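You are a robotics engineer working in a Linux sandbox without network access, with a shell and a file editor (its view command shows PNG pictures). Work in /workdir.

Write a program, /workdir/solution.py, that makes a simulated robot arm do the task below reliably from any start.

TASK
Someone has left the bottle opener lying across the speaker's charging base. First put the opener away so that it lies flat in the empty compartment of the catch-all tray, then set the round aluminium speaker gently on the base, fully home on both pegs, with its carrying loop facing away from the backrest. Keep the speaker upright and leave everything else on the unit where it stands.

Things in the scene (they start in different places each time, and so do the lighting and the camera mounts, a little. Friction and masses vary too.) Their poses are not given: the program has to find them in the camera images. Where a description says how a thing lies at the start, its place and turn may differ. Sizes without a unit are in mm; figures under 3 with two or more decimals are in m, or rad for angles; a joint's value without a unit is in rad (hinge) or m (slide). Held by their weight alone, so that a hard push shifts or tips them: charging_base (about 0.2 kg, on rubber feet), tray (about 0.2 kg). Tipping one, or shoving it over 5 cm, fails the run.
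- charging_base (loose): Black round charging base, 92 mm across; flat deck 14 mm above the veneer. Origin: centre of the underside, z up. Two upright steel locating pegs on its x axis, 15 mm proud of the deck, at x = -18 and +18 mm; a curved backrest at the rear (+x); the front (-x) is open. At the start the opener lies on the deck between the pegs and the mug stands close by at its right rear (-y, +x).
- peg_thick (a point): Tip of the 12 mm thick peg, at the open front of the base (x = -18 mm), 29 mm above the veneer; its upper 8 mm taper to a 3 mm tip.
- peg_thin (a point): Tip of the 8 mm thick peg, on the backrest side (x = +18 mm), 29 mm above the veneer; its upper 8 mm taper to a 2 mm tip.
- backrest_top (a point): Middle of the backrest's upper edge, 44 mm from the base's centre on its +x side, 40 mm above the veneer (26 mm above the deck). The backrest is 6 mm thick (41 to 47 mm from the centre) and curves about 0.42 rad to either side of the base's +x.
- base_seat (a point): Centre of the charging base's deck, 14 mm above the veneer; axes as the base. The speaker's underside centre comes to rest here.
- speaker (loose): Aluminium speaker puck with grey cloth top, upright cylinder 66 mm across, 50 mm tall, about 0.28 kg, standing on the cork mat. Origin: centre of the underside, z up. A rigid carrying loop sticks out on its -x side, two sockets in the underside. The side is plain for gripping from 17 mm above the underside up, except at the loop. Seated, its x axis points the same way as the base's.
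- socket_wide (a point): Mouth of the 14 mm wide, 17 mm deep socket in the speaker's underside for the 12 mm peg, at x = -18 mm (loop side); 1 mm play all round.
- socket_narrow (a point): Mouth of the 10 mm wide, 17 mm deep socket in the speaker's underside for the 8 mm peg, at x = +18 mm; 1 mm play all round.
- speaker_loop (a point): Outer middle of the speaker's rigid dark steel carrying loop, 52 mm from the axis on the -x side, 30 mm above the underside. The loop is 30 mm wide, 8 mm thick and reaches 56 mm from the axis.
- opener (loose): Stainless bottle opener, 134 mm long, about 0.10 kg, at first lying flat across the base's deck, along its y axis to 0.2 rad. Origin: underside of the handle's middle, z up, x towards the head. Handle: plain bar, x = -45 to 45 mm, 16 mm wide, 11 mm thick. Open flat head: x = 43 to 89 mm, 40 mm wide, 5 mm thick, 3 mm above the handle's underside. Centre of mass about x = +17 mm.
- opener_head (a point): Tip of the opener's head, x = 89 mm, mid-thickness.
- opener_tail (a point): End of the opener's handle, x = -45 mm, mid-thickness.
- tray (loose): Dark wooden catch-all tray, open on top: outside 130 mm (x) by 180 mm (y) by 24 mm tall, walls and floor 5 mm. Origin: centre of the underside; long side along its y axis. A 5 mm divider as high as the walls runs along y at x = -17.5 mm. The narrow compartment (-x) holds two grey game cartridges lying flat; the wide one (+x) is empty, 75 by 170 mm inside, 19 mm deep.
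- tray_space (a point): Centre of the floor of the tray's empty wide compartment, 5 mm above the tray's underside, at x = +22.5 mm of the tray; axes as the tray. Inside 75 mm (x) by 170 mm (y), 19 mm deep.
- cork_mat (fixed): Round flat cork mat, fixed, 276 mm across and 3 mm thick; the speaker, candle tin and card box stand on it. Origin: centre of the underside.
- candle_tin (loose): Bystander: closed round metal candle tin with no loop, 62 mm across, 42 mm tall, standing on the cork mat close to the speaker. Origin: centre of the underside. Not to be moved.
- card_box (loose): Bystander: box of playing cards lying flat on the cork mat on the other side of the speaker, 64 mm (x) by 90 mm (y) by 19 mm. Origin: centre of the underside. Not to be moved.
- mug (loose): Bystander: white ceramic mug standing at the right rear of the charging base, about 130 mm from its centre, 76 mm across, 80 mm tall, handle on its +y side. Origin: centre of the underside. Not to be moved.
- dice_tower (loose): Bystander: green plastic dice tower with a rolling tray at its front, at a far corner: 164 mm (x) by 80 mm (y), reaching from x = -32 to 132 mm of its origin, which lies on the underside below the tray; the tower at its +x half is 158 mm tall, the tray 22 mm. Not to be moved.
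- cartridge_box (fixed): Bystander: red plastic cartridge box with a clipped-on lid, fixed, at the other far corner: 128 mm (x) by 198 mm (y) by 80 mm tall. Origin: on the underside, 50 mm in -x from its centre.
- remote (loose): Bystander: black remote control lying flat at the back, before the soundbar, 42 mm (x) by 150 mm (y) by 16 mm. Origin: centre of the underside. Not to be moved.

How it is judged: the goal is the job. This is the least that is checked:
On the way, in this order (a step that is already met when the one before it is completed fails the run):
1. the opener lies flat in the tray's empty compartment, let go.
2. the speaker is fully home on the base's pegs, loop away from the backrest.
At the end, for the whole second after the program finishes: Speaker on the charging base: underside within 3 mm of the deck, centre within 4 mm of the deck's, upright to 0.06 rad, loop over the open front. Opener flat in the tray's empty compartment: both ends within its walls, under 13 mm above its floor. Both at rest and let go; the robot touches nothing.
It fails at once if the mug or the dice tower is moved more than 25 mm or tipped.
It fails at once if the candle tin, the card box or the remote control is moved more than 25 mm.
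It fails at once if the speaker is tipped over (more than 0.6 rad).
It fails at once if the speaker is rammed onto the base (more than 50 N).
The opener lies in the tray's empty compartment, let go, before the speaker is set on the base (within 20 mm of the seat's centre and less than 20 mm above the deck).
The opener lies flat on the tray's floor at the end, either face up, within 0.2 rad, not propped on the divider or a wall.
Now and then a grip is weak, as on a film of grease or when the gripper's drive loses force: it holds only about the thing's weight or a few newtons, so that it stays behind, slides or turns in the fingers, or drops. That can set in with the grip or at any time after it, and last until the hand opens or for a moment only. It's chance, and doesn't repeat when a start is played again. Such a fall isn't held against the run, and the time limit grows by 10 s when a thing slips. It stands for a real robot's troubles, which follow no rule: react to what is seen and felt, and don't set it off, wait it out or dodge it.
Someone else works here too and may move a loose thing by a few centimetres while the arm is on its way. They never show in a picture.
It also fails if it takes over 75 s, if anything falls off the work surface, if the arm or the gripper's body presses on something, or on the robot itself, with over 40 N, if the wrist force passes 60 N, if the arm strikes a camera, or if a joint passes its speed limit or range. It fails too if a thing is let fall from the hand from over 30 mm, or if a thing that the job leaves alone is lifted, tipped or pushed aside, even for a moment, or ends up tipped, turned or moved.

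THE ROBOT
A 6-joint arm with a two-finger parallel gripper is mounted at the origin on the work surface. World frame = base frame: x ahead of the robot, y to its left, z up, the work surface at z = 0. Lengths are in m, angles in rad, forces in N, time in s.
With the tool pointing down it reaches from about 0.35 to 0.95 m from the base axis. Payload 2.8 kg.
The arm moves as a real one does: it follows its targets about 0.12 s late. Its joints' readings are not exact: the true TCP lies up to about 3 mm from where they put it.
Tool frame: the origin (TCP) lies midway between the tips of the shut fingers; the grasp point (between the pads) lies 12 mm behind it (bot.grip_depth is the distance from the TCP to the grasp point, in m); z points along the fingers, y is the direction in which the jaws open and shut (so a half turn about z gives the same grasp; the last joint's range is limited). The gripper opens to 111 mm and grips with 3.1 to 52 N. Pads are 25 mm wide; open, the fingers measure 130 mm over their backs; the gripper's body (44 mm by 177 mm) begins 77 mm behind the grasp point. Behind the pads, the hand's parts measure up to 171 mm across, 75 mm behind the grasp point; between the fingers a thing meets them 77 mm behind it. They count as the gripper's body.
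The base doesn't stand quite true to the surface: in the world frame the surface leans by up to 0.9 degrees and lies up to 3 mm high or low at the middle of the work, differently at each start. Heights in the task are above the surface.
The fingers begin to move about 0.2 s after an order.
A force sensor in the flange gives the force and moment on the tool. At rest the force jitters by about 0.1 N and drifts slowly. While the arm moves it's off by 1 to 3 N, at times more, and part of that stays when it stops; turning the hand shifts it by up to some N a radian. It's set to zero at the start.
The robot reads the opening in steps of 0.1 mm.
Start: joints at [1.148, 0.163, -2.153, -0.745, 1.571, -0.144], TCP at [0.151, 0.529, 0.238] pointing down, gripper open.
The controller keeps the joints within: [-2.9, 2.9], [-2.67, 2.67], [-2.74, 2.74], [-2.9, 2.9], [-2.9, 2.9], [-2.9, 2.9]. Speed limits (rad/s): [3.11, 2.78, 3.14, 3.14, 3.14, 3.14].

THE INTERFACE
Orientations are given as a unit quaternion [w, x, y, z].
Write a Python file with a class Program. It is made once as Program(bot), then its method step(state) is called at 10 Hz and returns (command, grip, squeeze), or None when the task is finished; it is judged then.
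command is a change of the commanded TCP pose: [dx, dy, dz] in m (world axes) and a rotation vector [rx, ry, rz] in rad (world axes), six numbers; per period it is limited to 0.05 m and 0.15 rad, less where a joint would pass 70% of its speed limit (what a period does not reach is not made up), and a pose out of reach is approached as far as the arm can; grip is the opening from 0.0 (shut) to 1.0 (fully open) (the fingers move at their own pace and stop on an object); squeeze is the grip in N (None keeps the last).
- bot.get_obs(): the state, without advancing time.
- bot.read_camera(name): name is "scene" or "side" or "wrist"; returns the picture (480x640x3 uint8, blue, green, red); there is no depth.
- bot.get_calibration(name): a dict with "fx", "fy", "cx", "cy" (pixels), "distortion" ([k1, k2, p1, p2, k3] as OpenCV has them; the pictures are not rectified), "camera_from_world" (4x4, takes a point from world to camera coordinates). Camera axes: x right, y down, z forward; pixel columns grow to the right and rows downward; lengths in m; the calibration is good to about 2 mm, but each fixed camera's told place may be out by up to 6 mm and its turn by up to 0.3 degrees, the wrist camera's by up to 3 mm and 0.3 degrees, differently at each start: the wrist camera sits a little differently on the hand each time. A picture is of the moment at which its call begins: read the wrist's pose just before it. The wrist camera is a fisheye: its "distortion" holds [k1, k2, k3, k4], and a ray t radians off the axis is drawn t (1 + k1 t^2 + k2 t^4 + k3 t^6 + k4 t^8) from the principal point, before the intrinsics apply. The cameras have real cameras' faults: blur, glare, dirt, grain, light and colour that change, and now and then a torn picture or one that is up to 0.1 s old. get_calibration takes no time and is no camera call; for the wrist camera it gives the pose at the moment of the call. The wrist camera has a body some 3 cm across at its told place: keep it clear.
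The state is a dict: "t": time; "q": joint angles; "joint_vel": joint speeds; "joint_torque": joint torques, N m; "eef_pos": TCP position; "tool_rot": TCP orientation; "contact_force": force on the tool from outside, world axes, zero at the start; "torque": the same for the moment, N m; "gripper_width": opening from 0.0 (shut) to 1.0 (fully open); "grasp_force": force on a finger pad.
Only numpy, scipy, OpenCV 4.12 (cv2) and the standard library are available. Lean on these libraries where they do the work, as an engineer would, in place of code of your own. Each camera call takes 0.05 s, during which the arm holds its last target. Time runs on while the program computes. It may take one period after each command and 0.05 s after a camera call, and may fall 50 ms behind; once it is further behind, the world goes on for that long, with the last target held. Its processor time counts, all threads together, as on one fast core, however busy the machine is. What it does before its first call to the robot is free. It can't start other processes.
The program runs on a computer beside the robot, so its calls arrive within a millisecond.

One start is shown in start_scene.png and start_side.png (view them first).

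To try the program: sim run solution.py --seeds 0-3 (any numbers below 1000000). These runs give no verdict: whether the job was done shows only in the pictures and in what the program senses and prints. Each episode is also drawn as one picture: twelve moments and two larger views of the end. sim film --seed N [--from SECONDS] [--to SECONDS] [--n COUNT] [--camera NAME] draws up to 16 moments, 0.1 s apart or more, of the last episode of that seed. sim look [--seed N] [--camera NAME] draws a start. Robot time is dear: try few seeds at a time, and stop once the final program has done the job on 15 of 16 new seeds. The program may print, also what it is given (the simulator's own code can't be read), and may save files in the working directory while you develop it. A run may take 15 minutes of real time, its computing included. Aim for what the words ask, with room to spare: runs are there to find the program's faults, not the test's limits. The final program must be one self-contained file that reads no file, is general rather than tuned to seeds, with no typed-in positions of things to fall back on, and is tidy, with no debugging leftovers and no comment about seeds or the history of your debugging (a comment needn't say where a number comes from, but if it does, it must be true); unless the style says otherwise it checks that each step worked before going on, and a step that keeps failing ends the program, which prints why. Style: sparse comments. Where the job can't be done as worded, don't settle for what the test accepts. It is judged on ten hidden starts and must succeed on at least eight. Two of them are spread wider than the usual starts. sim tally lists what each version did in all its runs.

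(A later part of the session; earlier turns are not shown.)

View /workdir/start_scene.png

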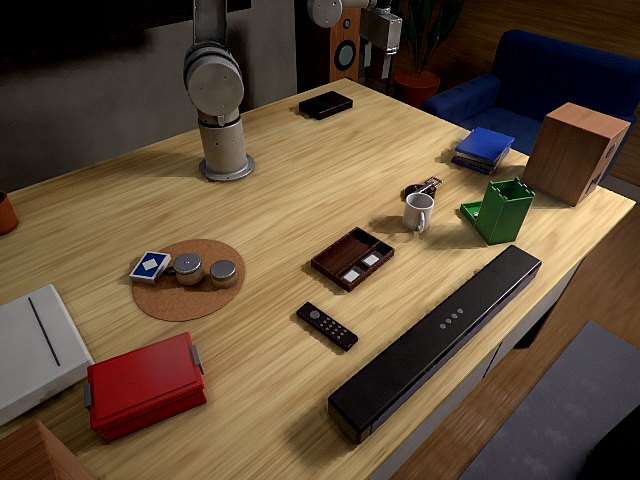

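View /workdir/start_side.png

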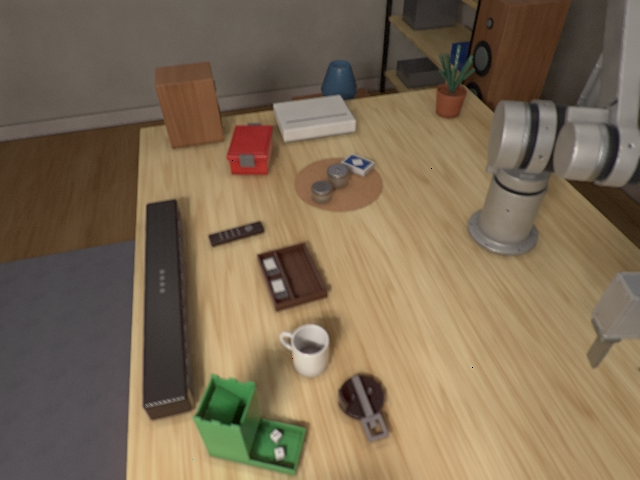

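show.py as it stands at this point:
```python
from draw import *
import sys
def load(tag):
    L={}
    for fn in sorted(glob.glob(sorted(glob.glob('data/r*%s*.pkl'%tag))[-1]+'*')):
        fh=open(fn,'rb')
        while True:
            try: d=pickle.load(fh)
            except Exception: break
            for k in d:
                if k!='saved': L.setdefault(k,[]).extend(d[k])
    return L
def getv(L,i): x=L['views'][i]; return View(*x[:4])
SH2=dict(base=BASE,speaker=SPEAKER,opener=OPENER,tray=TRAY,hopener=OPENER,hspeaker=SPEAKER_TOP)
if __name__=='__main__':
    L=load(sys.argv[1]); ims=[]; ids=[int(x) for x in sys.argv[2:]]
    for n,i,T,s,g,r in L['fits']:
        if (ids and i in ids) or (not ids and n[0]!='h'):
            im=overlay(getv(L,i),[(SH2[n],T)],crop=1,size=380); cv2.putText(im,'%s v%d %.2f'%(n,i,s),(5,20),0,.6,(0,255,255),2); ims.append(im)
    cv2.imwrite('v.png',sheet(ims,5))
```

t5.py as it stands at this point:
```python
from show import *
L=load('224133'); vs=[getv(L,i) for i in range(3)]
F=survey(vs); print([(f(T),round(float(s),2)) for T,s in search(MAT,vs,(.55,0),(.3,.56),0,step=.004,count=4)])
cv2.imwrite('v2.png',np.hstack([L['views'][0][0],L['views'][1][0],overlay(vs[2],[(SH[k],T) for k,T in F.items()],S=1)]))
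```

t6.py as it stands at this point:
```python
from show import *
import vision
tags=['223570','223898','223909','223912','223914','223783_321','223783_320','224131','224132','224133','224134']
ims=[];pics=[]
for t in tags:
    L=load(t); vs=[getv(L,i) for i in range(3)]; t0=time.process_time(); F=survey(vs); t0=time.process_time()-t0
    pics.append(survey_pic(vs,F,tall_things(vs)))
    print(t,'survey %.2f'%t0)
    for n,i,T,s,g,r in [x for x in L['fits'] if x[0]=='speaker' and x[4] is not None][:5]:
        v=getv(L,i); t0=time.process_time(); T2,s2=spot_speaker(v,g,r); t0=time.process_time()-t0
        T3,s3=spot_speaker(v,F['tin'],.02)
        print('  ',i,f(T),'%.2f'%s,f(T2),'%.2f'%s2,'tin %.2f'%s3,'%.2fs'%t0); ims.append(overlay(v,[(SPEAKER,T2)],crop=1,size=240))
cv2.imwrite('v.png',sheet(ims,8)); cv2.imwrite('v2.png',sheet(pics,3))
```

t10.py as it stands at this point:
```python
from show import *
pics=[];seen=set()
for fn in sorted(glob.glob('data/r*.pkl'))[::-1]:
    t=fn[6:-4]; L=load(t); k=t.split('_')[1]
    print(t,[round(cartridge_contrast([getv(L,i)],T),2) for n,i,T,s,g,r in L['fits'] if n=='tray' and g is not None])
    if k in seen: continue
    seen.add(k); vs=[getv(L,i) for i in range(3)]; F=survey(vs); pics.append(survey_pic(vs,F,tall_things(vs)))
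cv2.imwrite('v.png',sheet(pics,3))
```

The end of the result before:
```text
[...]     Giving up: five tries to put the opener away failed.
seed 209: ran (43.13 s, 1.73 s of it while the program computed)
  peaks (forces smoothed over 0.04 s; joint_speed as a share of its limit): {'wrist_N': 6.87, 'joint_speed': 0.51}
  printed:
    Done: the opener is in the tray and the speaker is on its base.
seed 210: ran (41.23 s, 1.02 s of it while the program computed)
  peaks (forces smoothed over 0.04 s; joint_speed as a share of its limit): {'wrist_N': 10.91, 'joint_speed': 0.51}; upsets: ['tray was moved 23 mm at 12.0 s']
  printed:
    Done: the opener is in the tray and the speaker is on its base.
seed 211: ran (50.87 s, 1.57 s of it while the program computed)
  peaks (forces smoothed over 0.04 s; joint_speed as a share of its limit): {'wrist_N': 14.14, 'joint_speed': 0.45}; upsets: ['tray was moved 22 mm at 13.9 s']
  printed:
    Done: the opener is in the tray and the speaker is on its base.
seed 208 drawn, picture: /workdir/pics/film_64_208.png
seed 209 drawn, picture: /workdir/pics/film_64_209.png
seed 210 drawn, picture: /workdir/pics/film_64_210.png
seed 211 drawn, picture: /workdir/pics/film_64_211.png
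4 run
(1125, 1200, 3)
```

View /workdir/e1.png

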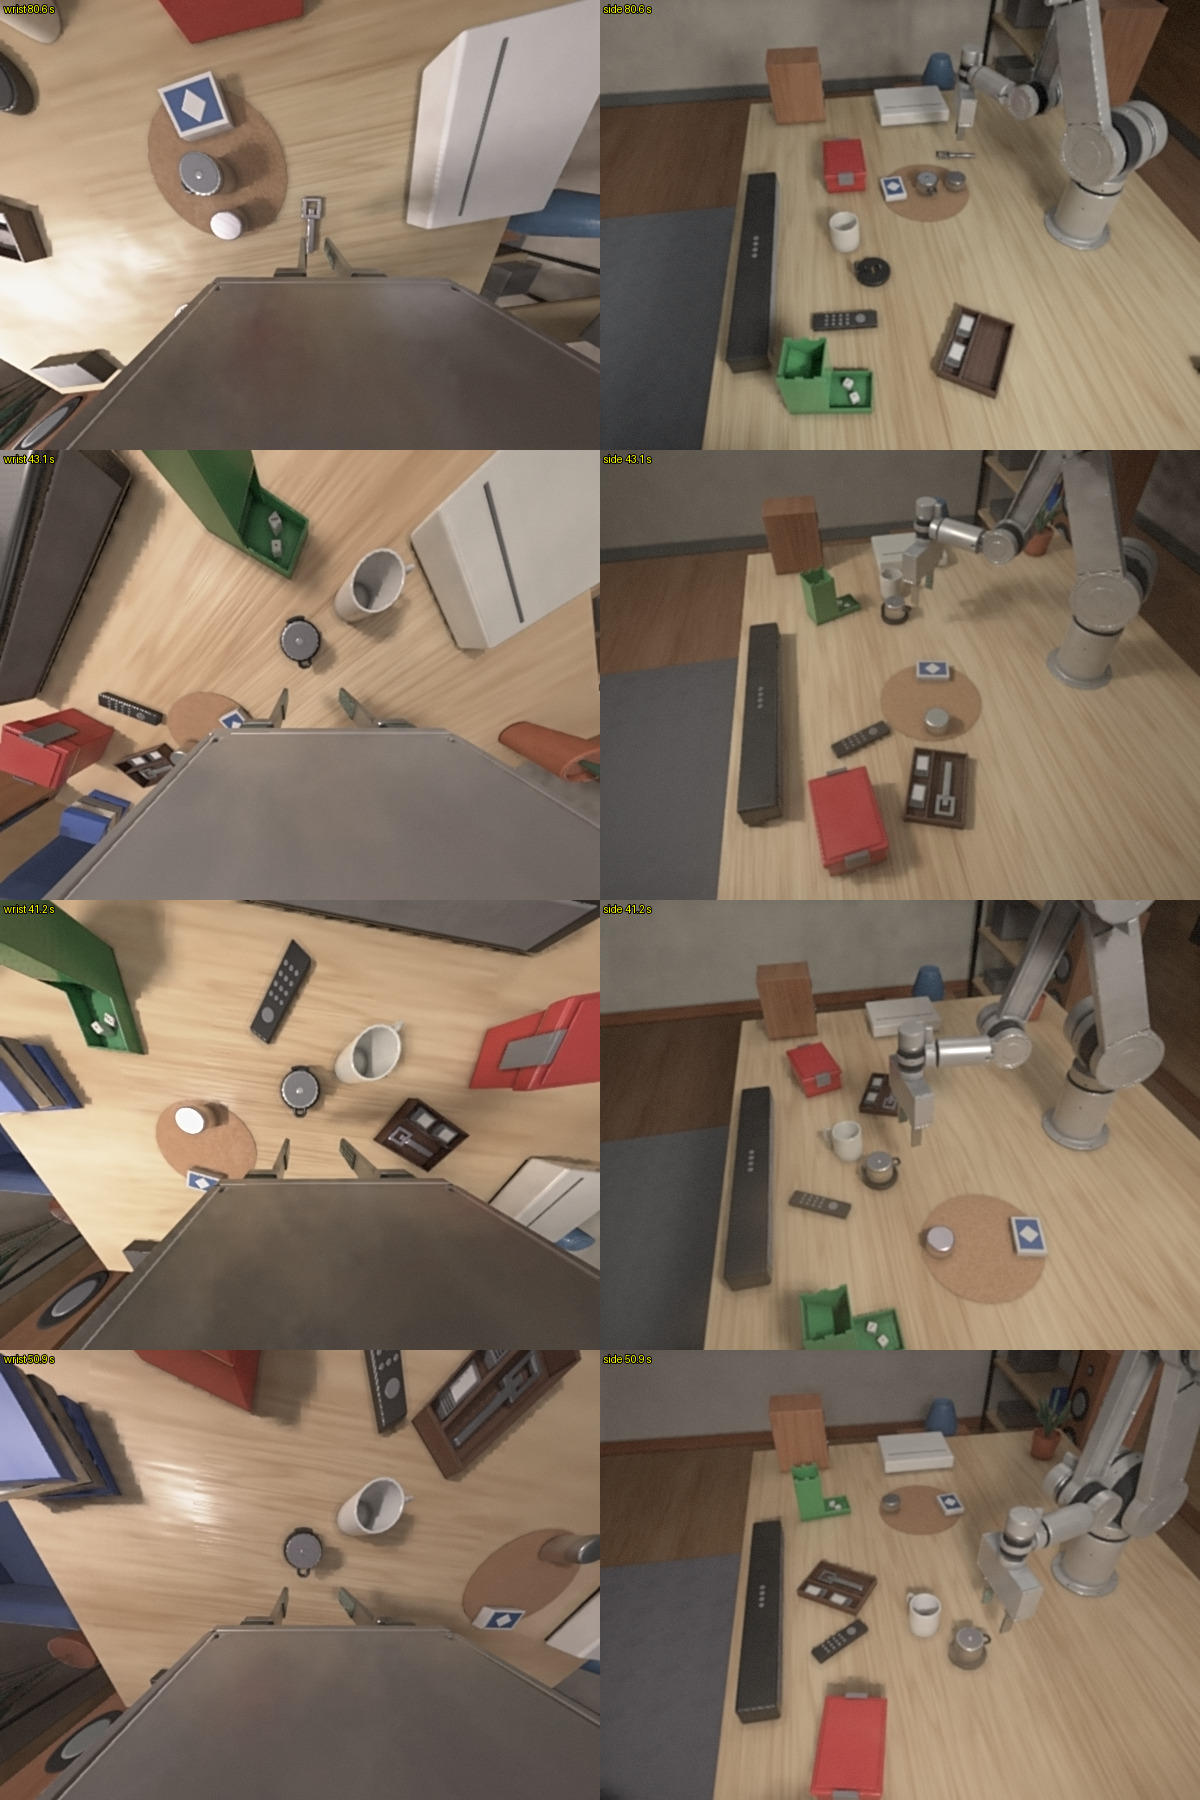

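```bash
cd /workdir && mkdir -p sv && cat solution.py > svp.py && cat >> svp.py <<'E'

import pickle
_R=[]
_vi=View.__init__
def _v(s,im,c,h=None,b=()):
    _vi(s,im,c,h,b); _R.append((im,c,h,b))
View.__init__=_v
def survey(views): return {}
def _run(s):
    yield from s.look_around()
    tag=int(abs(_R[0][1]['camera_from_world'][0][3])*1e6); print(tag)
    pickle.dump(_R,open('/workdir/sv/%d.pkl'%tag,'wb'))
Program.run=_run
E
sim run svp.py --seeds 208 | grep -v drawn; sim run svp.py --seeds 300-315 | grep -v -e drawn -e peaks -e printed| paste - - ; ls sv | wc -l; cat det.py | head -40
```

```text
seed 208: ran (3.75 s)
  peaks (forces smoothed over 0.04 s; joint_speed as a share of its limit): {'wrist_N': 1.3, 'joint_speed': 0.36}
  printed:
    320085
1 run
seed 300: ran (3.75 s)	    366759
seed 301: ran (3.75 s)	    332271
seed 302: ran (3.8 s, 0.05 s of it while the program computed)	    360858
seed 303: ran (3.75 s)	    309931
seed 304: ran (3.8 s, 0.05 s of it while the program computed)	    329516
seed 305: ran (3.75 s)	    351544
seed 306: ran (3.75 s)	    348534
seed 307: ran (3.75 s)	    315301
seed 308: ran (3.75 s)	    315681
seed 309: ran (3.75 s)	    338000
seed 310: ran (3.75 s)	    304893
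seed 311: ran (3.75 s)	    340028
seed 312: ran (3.75 s)	    305805
seed 313: ran (3.8 s, 0.05 s of it while the program computed)	    331103
seed 314: ran (3.8 s, 0.05 s of it while the program computed)	    329164
seed 315: ran (3.75 s)	    320569
16 run	
17
from lib import *
import time
X0,X1,Y0,Y1,RES=.15,.85,-.66,.66,.003
def maps(rs,z):
    S=0;D=0
    for r in rs:
        o=np.log(ortho(r,X0,X1,Y0,Y1,z,RES).astype(np.float32)+6)
        o=cv2.GaussianBlur(o,(0,0),1.0)
        g=cv2.Sobel(o,cv2.CV_32F,1,0,scale=1/8)+1j*cv2.Sobel(o,cv2.CV_32F,0,1,scale=1/8)
        d=(g*g).mean(2); m=np.abs(d); g=g.mean(2)
        D=D+d/(m+0.03**2); S=S+g/np.sqrt(np.abs(g)**2+0.03**2)
    return S/len(rs),D/len(rs)
def corr(M,pts,w):
    n=int(np.abs(pts).max()/RES)+2; K=np.zeros((2*n+1,2*n+1),np.complex64)
    np.add.at(K,(np.rint(pts.imag/RES).astype(int)+n,np.rint(pts.real/RES).astype(int)+n),w/len(w))
    f=lambda a,b:cv2.filter2D(np.float32(a),-1,np.float32(b),borderType=cv2.BORDER_CONSTANT)
    return f(M.real,K.real)+f(M.imag,K.imag)
def peaks(s,n,r=10):
    s=s.copy();out=[]
    for i in range(n):
        a,b=np.unravel_index(s.argmax(),s.shape); out.append((round(X1-a*RES,3),round(Y1-b*RES,3),round(float(s[a,b]),2))); s[max(a-r,0):a+r,max(b-r,0):b+r]=-1
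    return out
e=np.exp(1j*np.linspace(0,2*np.pi,200,endpoint=False))
if __name__=='__main__':
  for f in sorted(glob.glob('data/p*.pkl'))[1:]:
    r=pickle.load(open(f,'rb')); rs=[r[0],r[1],r[3]]; t=time.time()
    print(f)
    S,D=maps(rs,.003); print(' mat',peaks(corr(S,e*.138,e),2))
    S,D=maps(rs,.010); print(' base',peaks(corr(S,e*.046,e),3))
    S,D=maps(rs,.08); print(' mug',peaks(corr(S,e*.040,-e)+corr(S,e*.033,e),3),peaks(corr(D,e*.038,e*e),3))
    S,D=maps(rs,.053); print(' spk',peaks(corr(D,e*.032,e*e),4))
    S,D=maps(rs,.045); print(' tin',peaks(corr(D,e*.030,e*e),4))
    S,D=maps(rs,.018)
    u=np.linspace(-1,1,50); pts=np.r_[.065+.09j*u,-.065+.09j*u,.065*u+.09j,.065*u-.09j]; w=np.repeat([1,-1,1j,-1j],50)
    A=np.arange(0,np.pi,np.pi/30); s=np.array([corr(S,pts*np.exp(1j*a),w*np.exp(1j*a)) for a in A]); print(' tray',peaks(s.max(0),3,20),time.time()-t)
```

```bash
cd /workdir && cat > t5.py <<'E'
from show import *
import os
S={}
for fn in sorted(glob.glob('sv/*.pkl')): S[fn[3:-4]]=pickle.load(open(fn,'rb'))
for fn in sorted(glob.glob('data/r*.pkl')):
    tag=os.path.basename(fn)[1:-4]; L=load(tag)
    if len(L.get('views',[]))>=3: S[tag.split('_')[1]]=[x[:4] for x in L['views'][:3]]
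pickle.dump(S,open('svall.pkl','wb')); print(len(S))
E
python3 t5.py; cat > t6.py <<'E'
from show import *
S=pickle.load(open('svall.pkl','rb')); ims=[]
middle, reach = (0.55, 0.0), (0.3, 0.56)
for k,R in S.items():
    vs=[View(*x) for x in R]; F=survey(vs)
    im=survey_pic(vs,F,tall_things(vs)).copy(); cv2.putText(im,k,(5,20),0,.6,(0,255,255),2); ims.append(im)
    print(k,[('%d,%d'%tuple(T[:2,3]*1e3),'%.2f'%s,'%.2f'%cartridge_contrast(vs,T)) for T,s in search(TRAY_OUTLINE,vs,middle,reach,0,turns(.1,reach=PI/2),4*MM,5)])
cv2.imwrite('v.png',sheet(ims[:18],3))
E
python3 t6.py
```

View /workdir/v.png

```text
31
304893 [('546,-24', '0.50', '0.94'), ('538,-52', '0.43', '0.31'), ('690,-352', '0.42', '0.18'), ('546,0', '0.41', '0.94'), ('566,-52', '0.40', '0.22')]
305805 [('486,208', '0.58', '0.60'), ('498,180', '0.53', '0.01'), ('682,-476', '0.50', '-0.19'), ('458,192', '0.50', '-0.18'), ('510,220', '0.42', '0.07')]
309931 [('490,252', '0.49', '0.58'), ('486,204', '0.44', '-0.17'), ('522,212', '0.44', '-0.08'), ('658,-456', '0.40', '0.42'), ('526,256', '0.39', '0.11')]
315301 [('394,292', '0.55', '-0.15'), ('398,336', '0.46', '0.21'), ('366,280', '0.41', '-0.22'), ('678,-432', '0.41', '0.34'), ('358,320', '0.36', '-0.00')]
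315681 [('634,-132', '0.62', '1.46'), ('822,-540', '0.41', '-0.20'), ('670,-156', '0.38', '-1.02'), ('670,-124', '0.38', '0.04'), ('638,-168', '0.36', '-0.11')]
320085 [('394,308', '0.48', '-0.22'), ('430,364', '0.48', '-0.09'), ('422,336', '0.44', '0.12'), ('738,388', '0.41', '0.36'), ('374,-252', '0.37', '-0.44')]
320569 [('490,-8', '0.58', '-0.84'), ('462,4', '0.36', '0.09'), ('462,-24', '0.35', '0.10'), ('578,-384', '0.35', '0.22'), ('762,416', '0.33', '0.26')]
329164 [('634,-12', '0.77', '0.97'), ('658,-32', '0.42', '0.05'), ('670,-4', '0.40', '0.06'), ('650,24', '0.39', '-0.66'), ('602,-12', '0.38', '0.05')]
329516 [('466,376', '0.58', '-0.85'), ('466,400', '0.46', '-0.81'), ('466,348', '0.41', '-0.82'), ('446,424', '0.41', '0.01'), ('670,444', '0.40', '0.02')]
331103 [('658,48', '0.66', '0.87'), ('670,0', '0.51', '-0.60'), ('634,16', '0.46', '-0.07'), ('626,48', '0.45', '-0.09'), ('690,32', '0.43', '0.06')]
332271 [('490,380', '0.47', '-0.90'), ('462,372', '0.43', '-0.12'), ('474,404', '0.40', '-0.26'), ('734,416', '0.38', '-0.25'), ('750,-404', '0.38', '-0.21')]
338000 [('458,328', '0.60', '1.16'), ('486,312', '0.51', '-0.01'), ('422,320', '0.49', '-0.05'), ('722,292', '0.47', '0.06'), ('490,340', '0.42', '-0.02')]
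340028 [('614,-44', '0.67', '-1.06'), ('722,-440', '0.47', '-0.13'), ('638,-16', '0.47', '0.19'), ('674,384', '0.47', '-0.19'), ('598,-8', '0.42', '0.06')]
348534 [('490,32', '0.38', '0.90'), ('462,32', '0.34', '0.79'), ('746,-504', '0.33', '-0.49'), ('514,0', '0.33', '-0.11'), ('478,4', '0.33', '-0.05')]
351544 [('466,216', '0.61', '0.14'), ('630,380', '0.48', '0.20'), ('430,232', '0.47', '-0.17'), ('458,240', '0.45', '0.46'), ('438,296', '0.43', '0.66')]
360858 [('386,-360', '0.58', '-1.35'), ('414,-336', '0.41', '0.11'), ('694,-472', '0.41', '0.61'), ('698,-448', '0.41', '-0.65'), ('398,-404', '0.40', '-0.16')]
366759 [('658,68', '0.63', '-1.04'), ('670,100', '0.43', '-0.12'), ('630,88', '0.43', '-0.15'), ('678,396', '0.42', '-0.34'), ('674,428', '0.40', '0.35')]
34065 [('478,348', '0.59', '0.97'), ('486,304', '0.51', '-0.73'), ('454,320', '0.44', '-0.15'), ('586,-496', '0.41', '-0.21'), ('610,-516', '0.40', '0.09')]
325527 [('442,232', '0.57', '0.55'), ('414,216', '0.47', '-0.08'), ('450,264', '0.44', '0.10'), ('694,460', '0.42', '0.04'), ('382,276', '0.41', '0.44')]
320813 [('762,444', '0.44', '0.12'), ('698,-372', '0.38', '0.27'), ('742,476', '0.37', '0.35'), ('342,348', '0.34', '0.71'), ('354,372', '0.31', '0.80')]
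321462 [('434,272', '0.57', '-0.60'), ('462,272', '0.44', '-0.02'), ('750,-436', '0.44', '0.08'), ('406,264', '0.42', '-0.13'), ('682,204', '0.39', '0.04')]
323049 [('526,312', '0.46', '-0.99'), ('722,-400', '0.45', '0.17'), ('514,276', '0.44', '0.42'), ('550,288', '0.42', '0.39'), ('482,316', '0.41', '-0.18')]
334842 [('530,104', '0.66', '-1.44'), ('530,56', '0.49', '0.83'), ('494,84', '0.47', '-0.27'), ('734,400', '0.47', '-0.07'), ('714,372', '0.43', '-0.12')]
337492 [('642,28', '0.60', '-0.83'), ('670,36', '0.48', '0.00'), ('626,0', '0.43', '-0.04'), ('622,56', '0.40', '0.13'), ('658,60', '0.40', '0.08')]
335780 [('434,240', '0.55', '0.66'), ('438,212', '0.51', '-0.39'), ('406,232', '0.49', '-0.09'), ('422,300', '0.44', '0.99'), ('682,456', '0.43', '-0.12')]
348716 [('530,216', '0.58', '-1.17'), ('530,248', '0.40', '-0.01'), ('498,232', '0.38', '-0.08'), ('610,440', '0.36', '0.31'), ('594,464', '0.34', '-0.17')]
300992 [('622,-100', '0.58', '0.92'), ('602,-184', '0.48', '0.10'), ('626,-212', '0.47', '-0.38'), ('622,-128', '0.45', '0.24'), ('650,-180', '0.39', '-0.08')]
359207 [('558,388', '0.51', '0.63'), ('534,356', '0.48', '-0.15'), ('578,356', '0.47', '-0.16'), ('590,380', '0.43', '-0.03'), ('526,436', '0.37', '0.91')]
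305483 [('450,-56', '0.67', '1.26'), ('450,-32', '0.44', '1.27'), ('474,-84', '0.40', '0.22'), ('434,-84', '0.39', '0.13'), ('454,-112', '0.38', '0.77')]
314730 [('530,372', '0.66', '1.32'), ('538,344', '0.46', '1.09'), ('726,-488', '0.45', '-0.44'), ('562,332', '0.39', '0.07'), ('546,404', '0.38', '0.02')]
308640 [('510,32', '0.69', '0.96'), ('694,388', '0.54', '-0.03'), ('758,-480', '0.50', '-0.22'), ('546,16', '0.50', '0.22'), ('542,40', '0.44', '0.10')]
```

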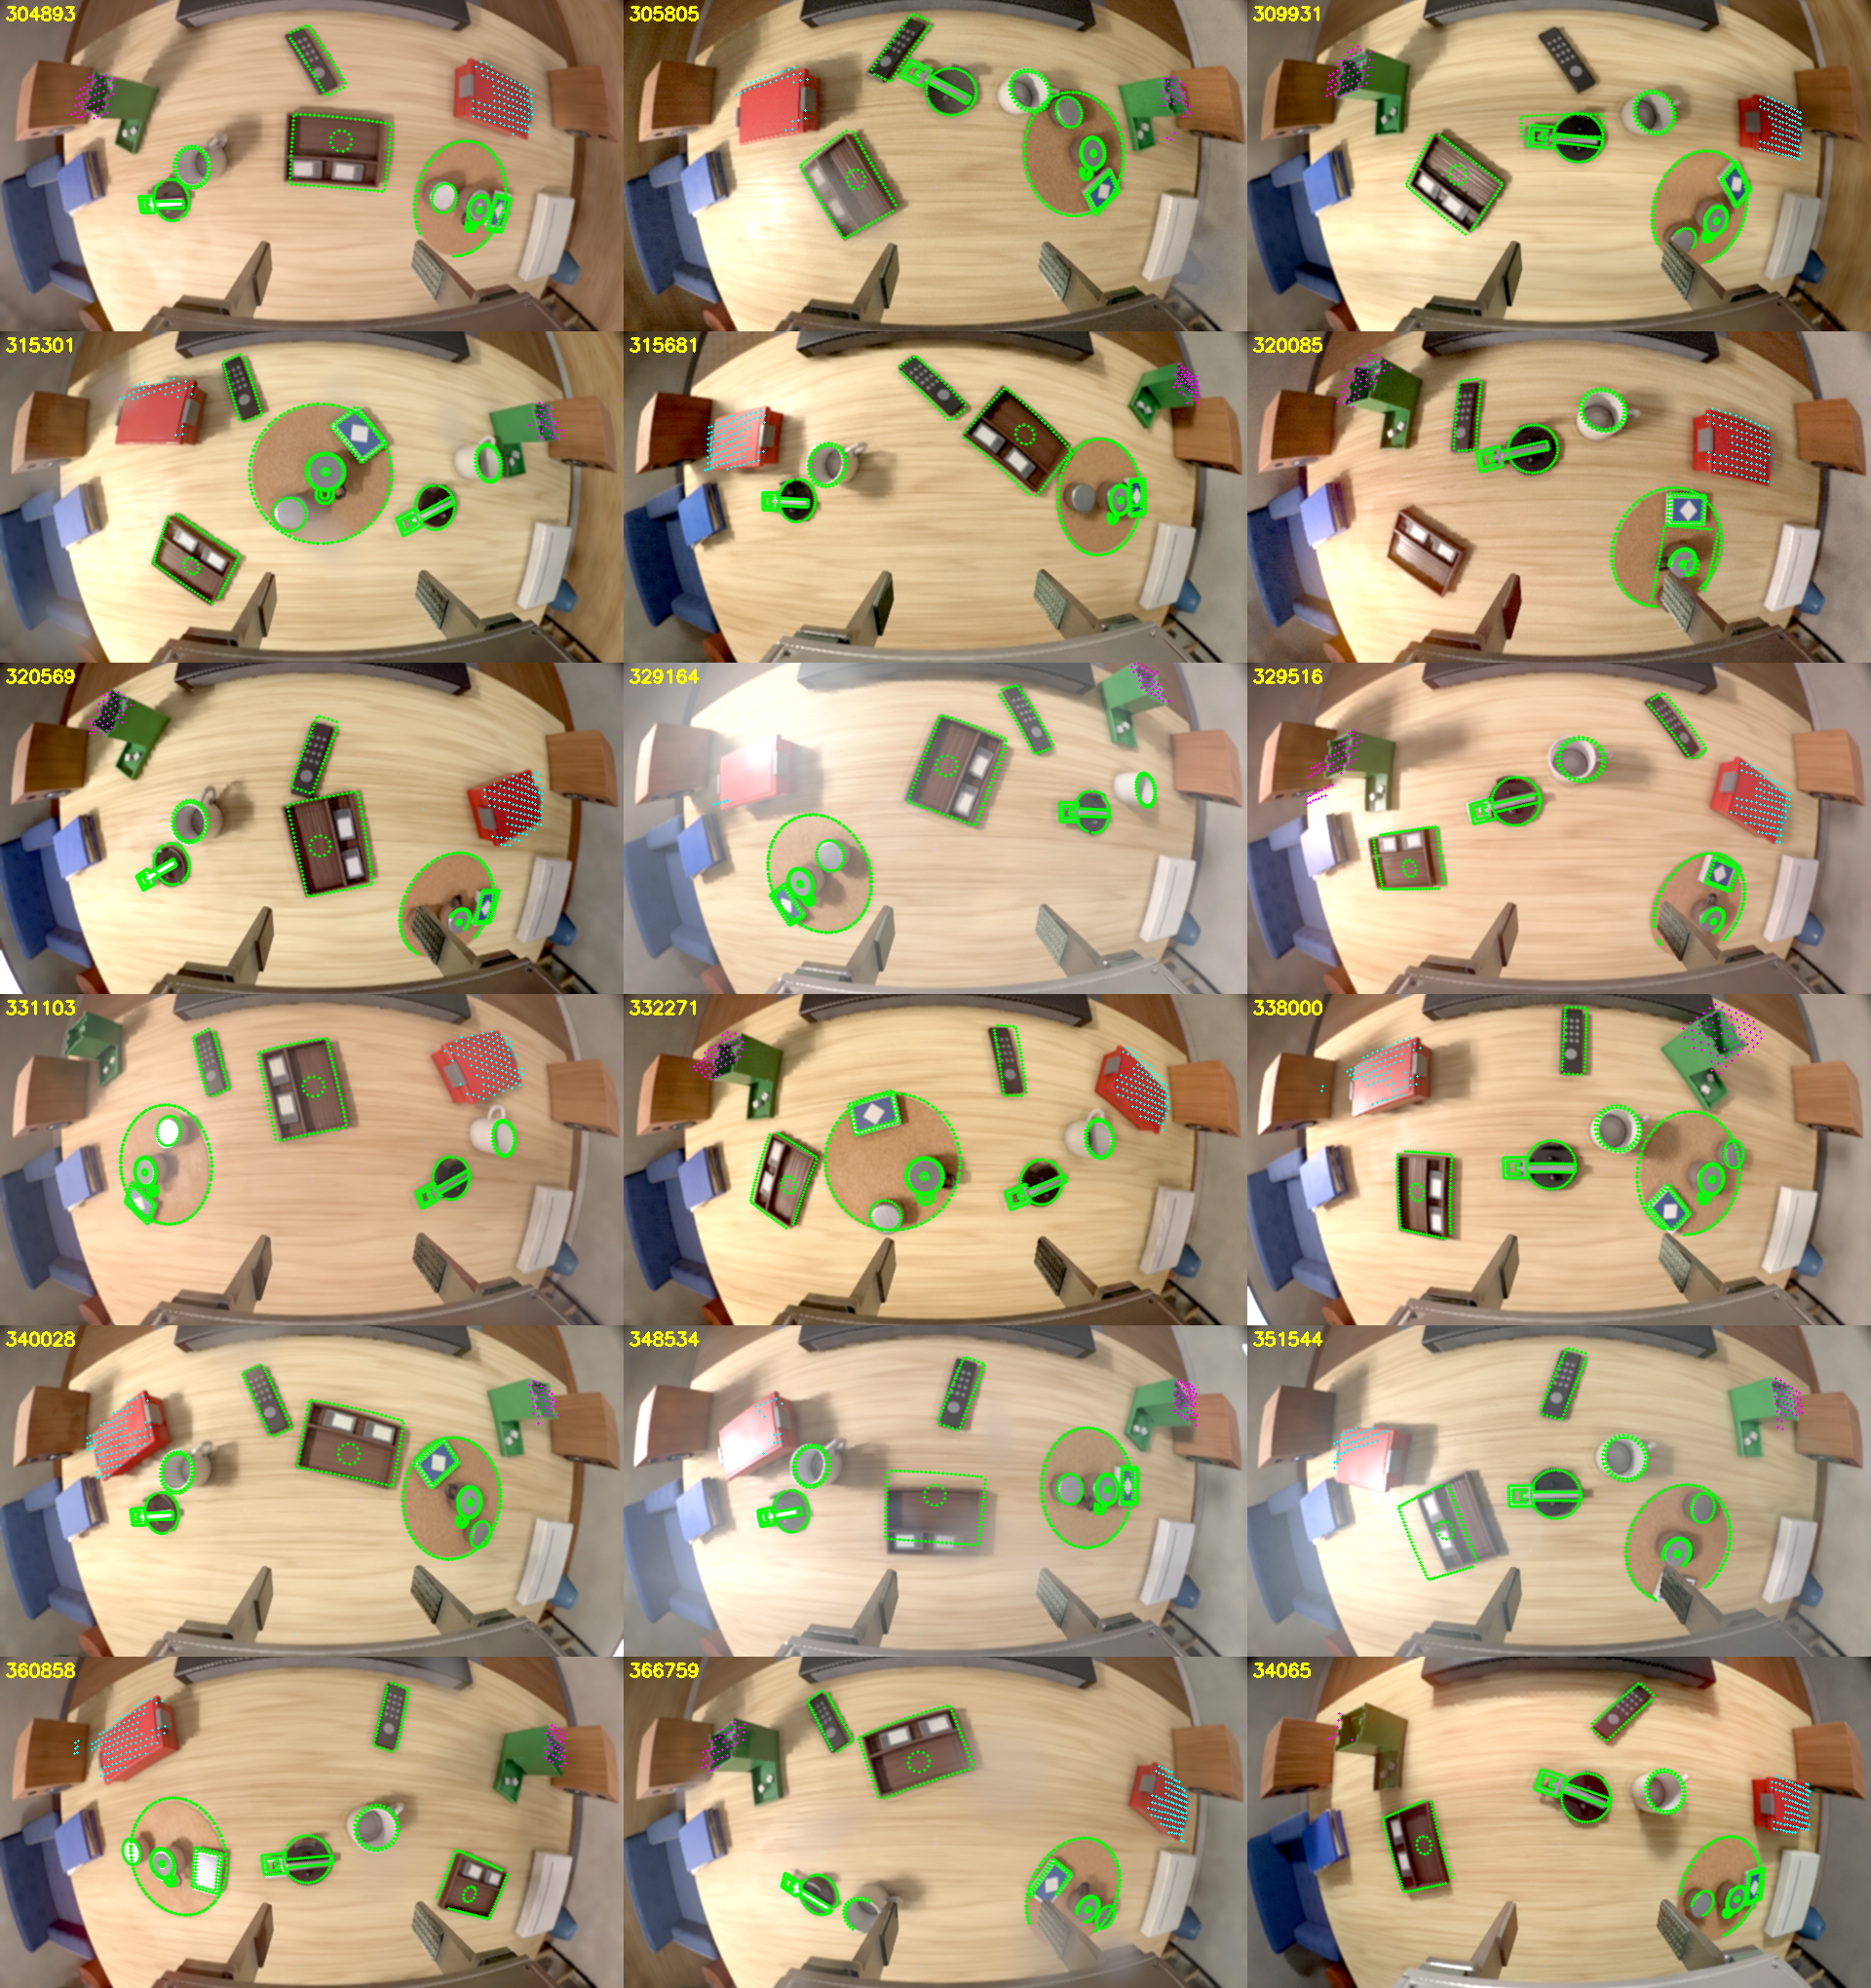

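```bash
cd /workdir && python3 - <<'E'
from show import *
S=pickle.load(open('svall.pkl','rb'))
cv2.imwrite('w.png',np.vstack([np.hstack([x[0] for x in S[k]]) for k in ('320085','351544','320813','331103')]))
ims=[]
for k in ('320085','351544','315681','329164','366759','305483','314730','308640'):
    vs=[View(*x) for x in S[k]]
    T=search(TRAY_OUTLINE,vs,(.55,0),(.3,.56),0,turns(.1,reach=PI/2),4*MM,5)[0][0]; T=fit(TRAY_OUTLINE,vs[2:],T)[0]
    for v in vs:
        im=v.colours(apply(T,plane((0,0),(90,115),.015,.001))); ims.append(np.uint8(255*np.clip(im/np.percentile(im,99),0,1)**.7))
cv2.imwrite('v.png',sheet(ims,6))
E
```

View /workdir/w.png

View /workdir/v.png

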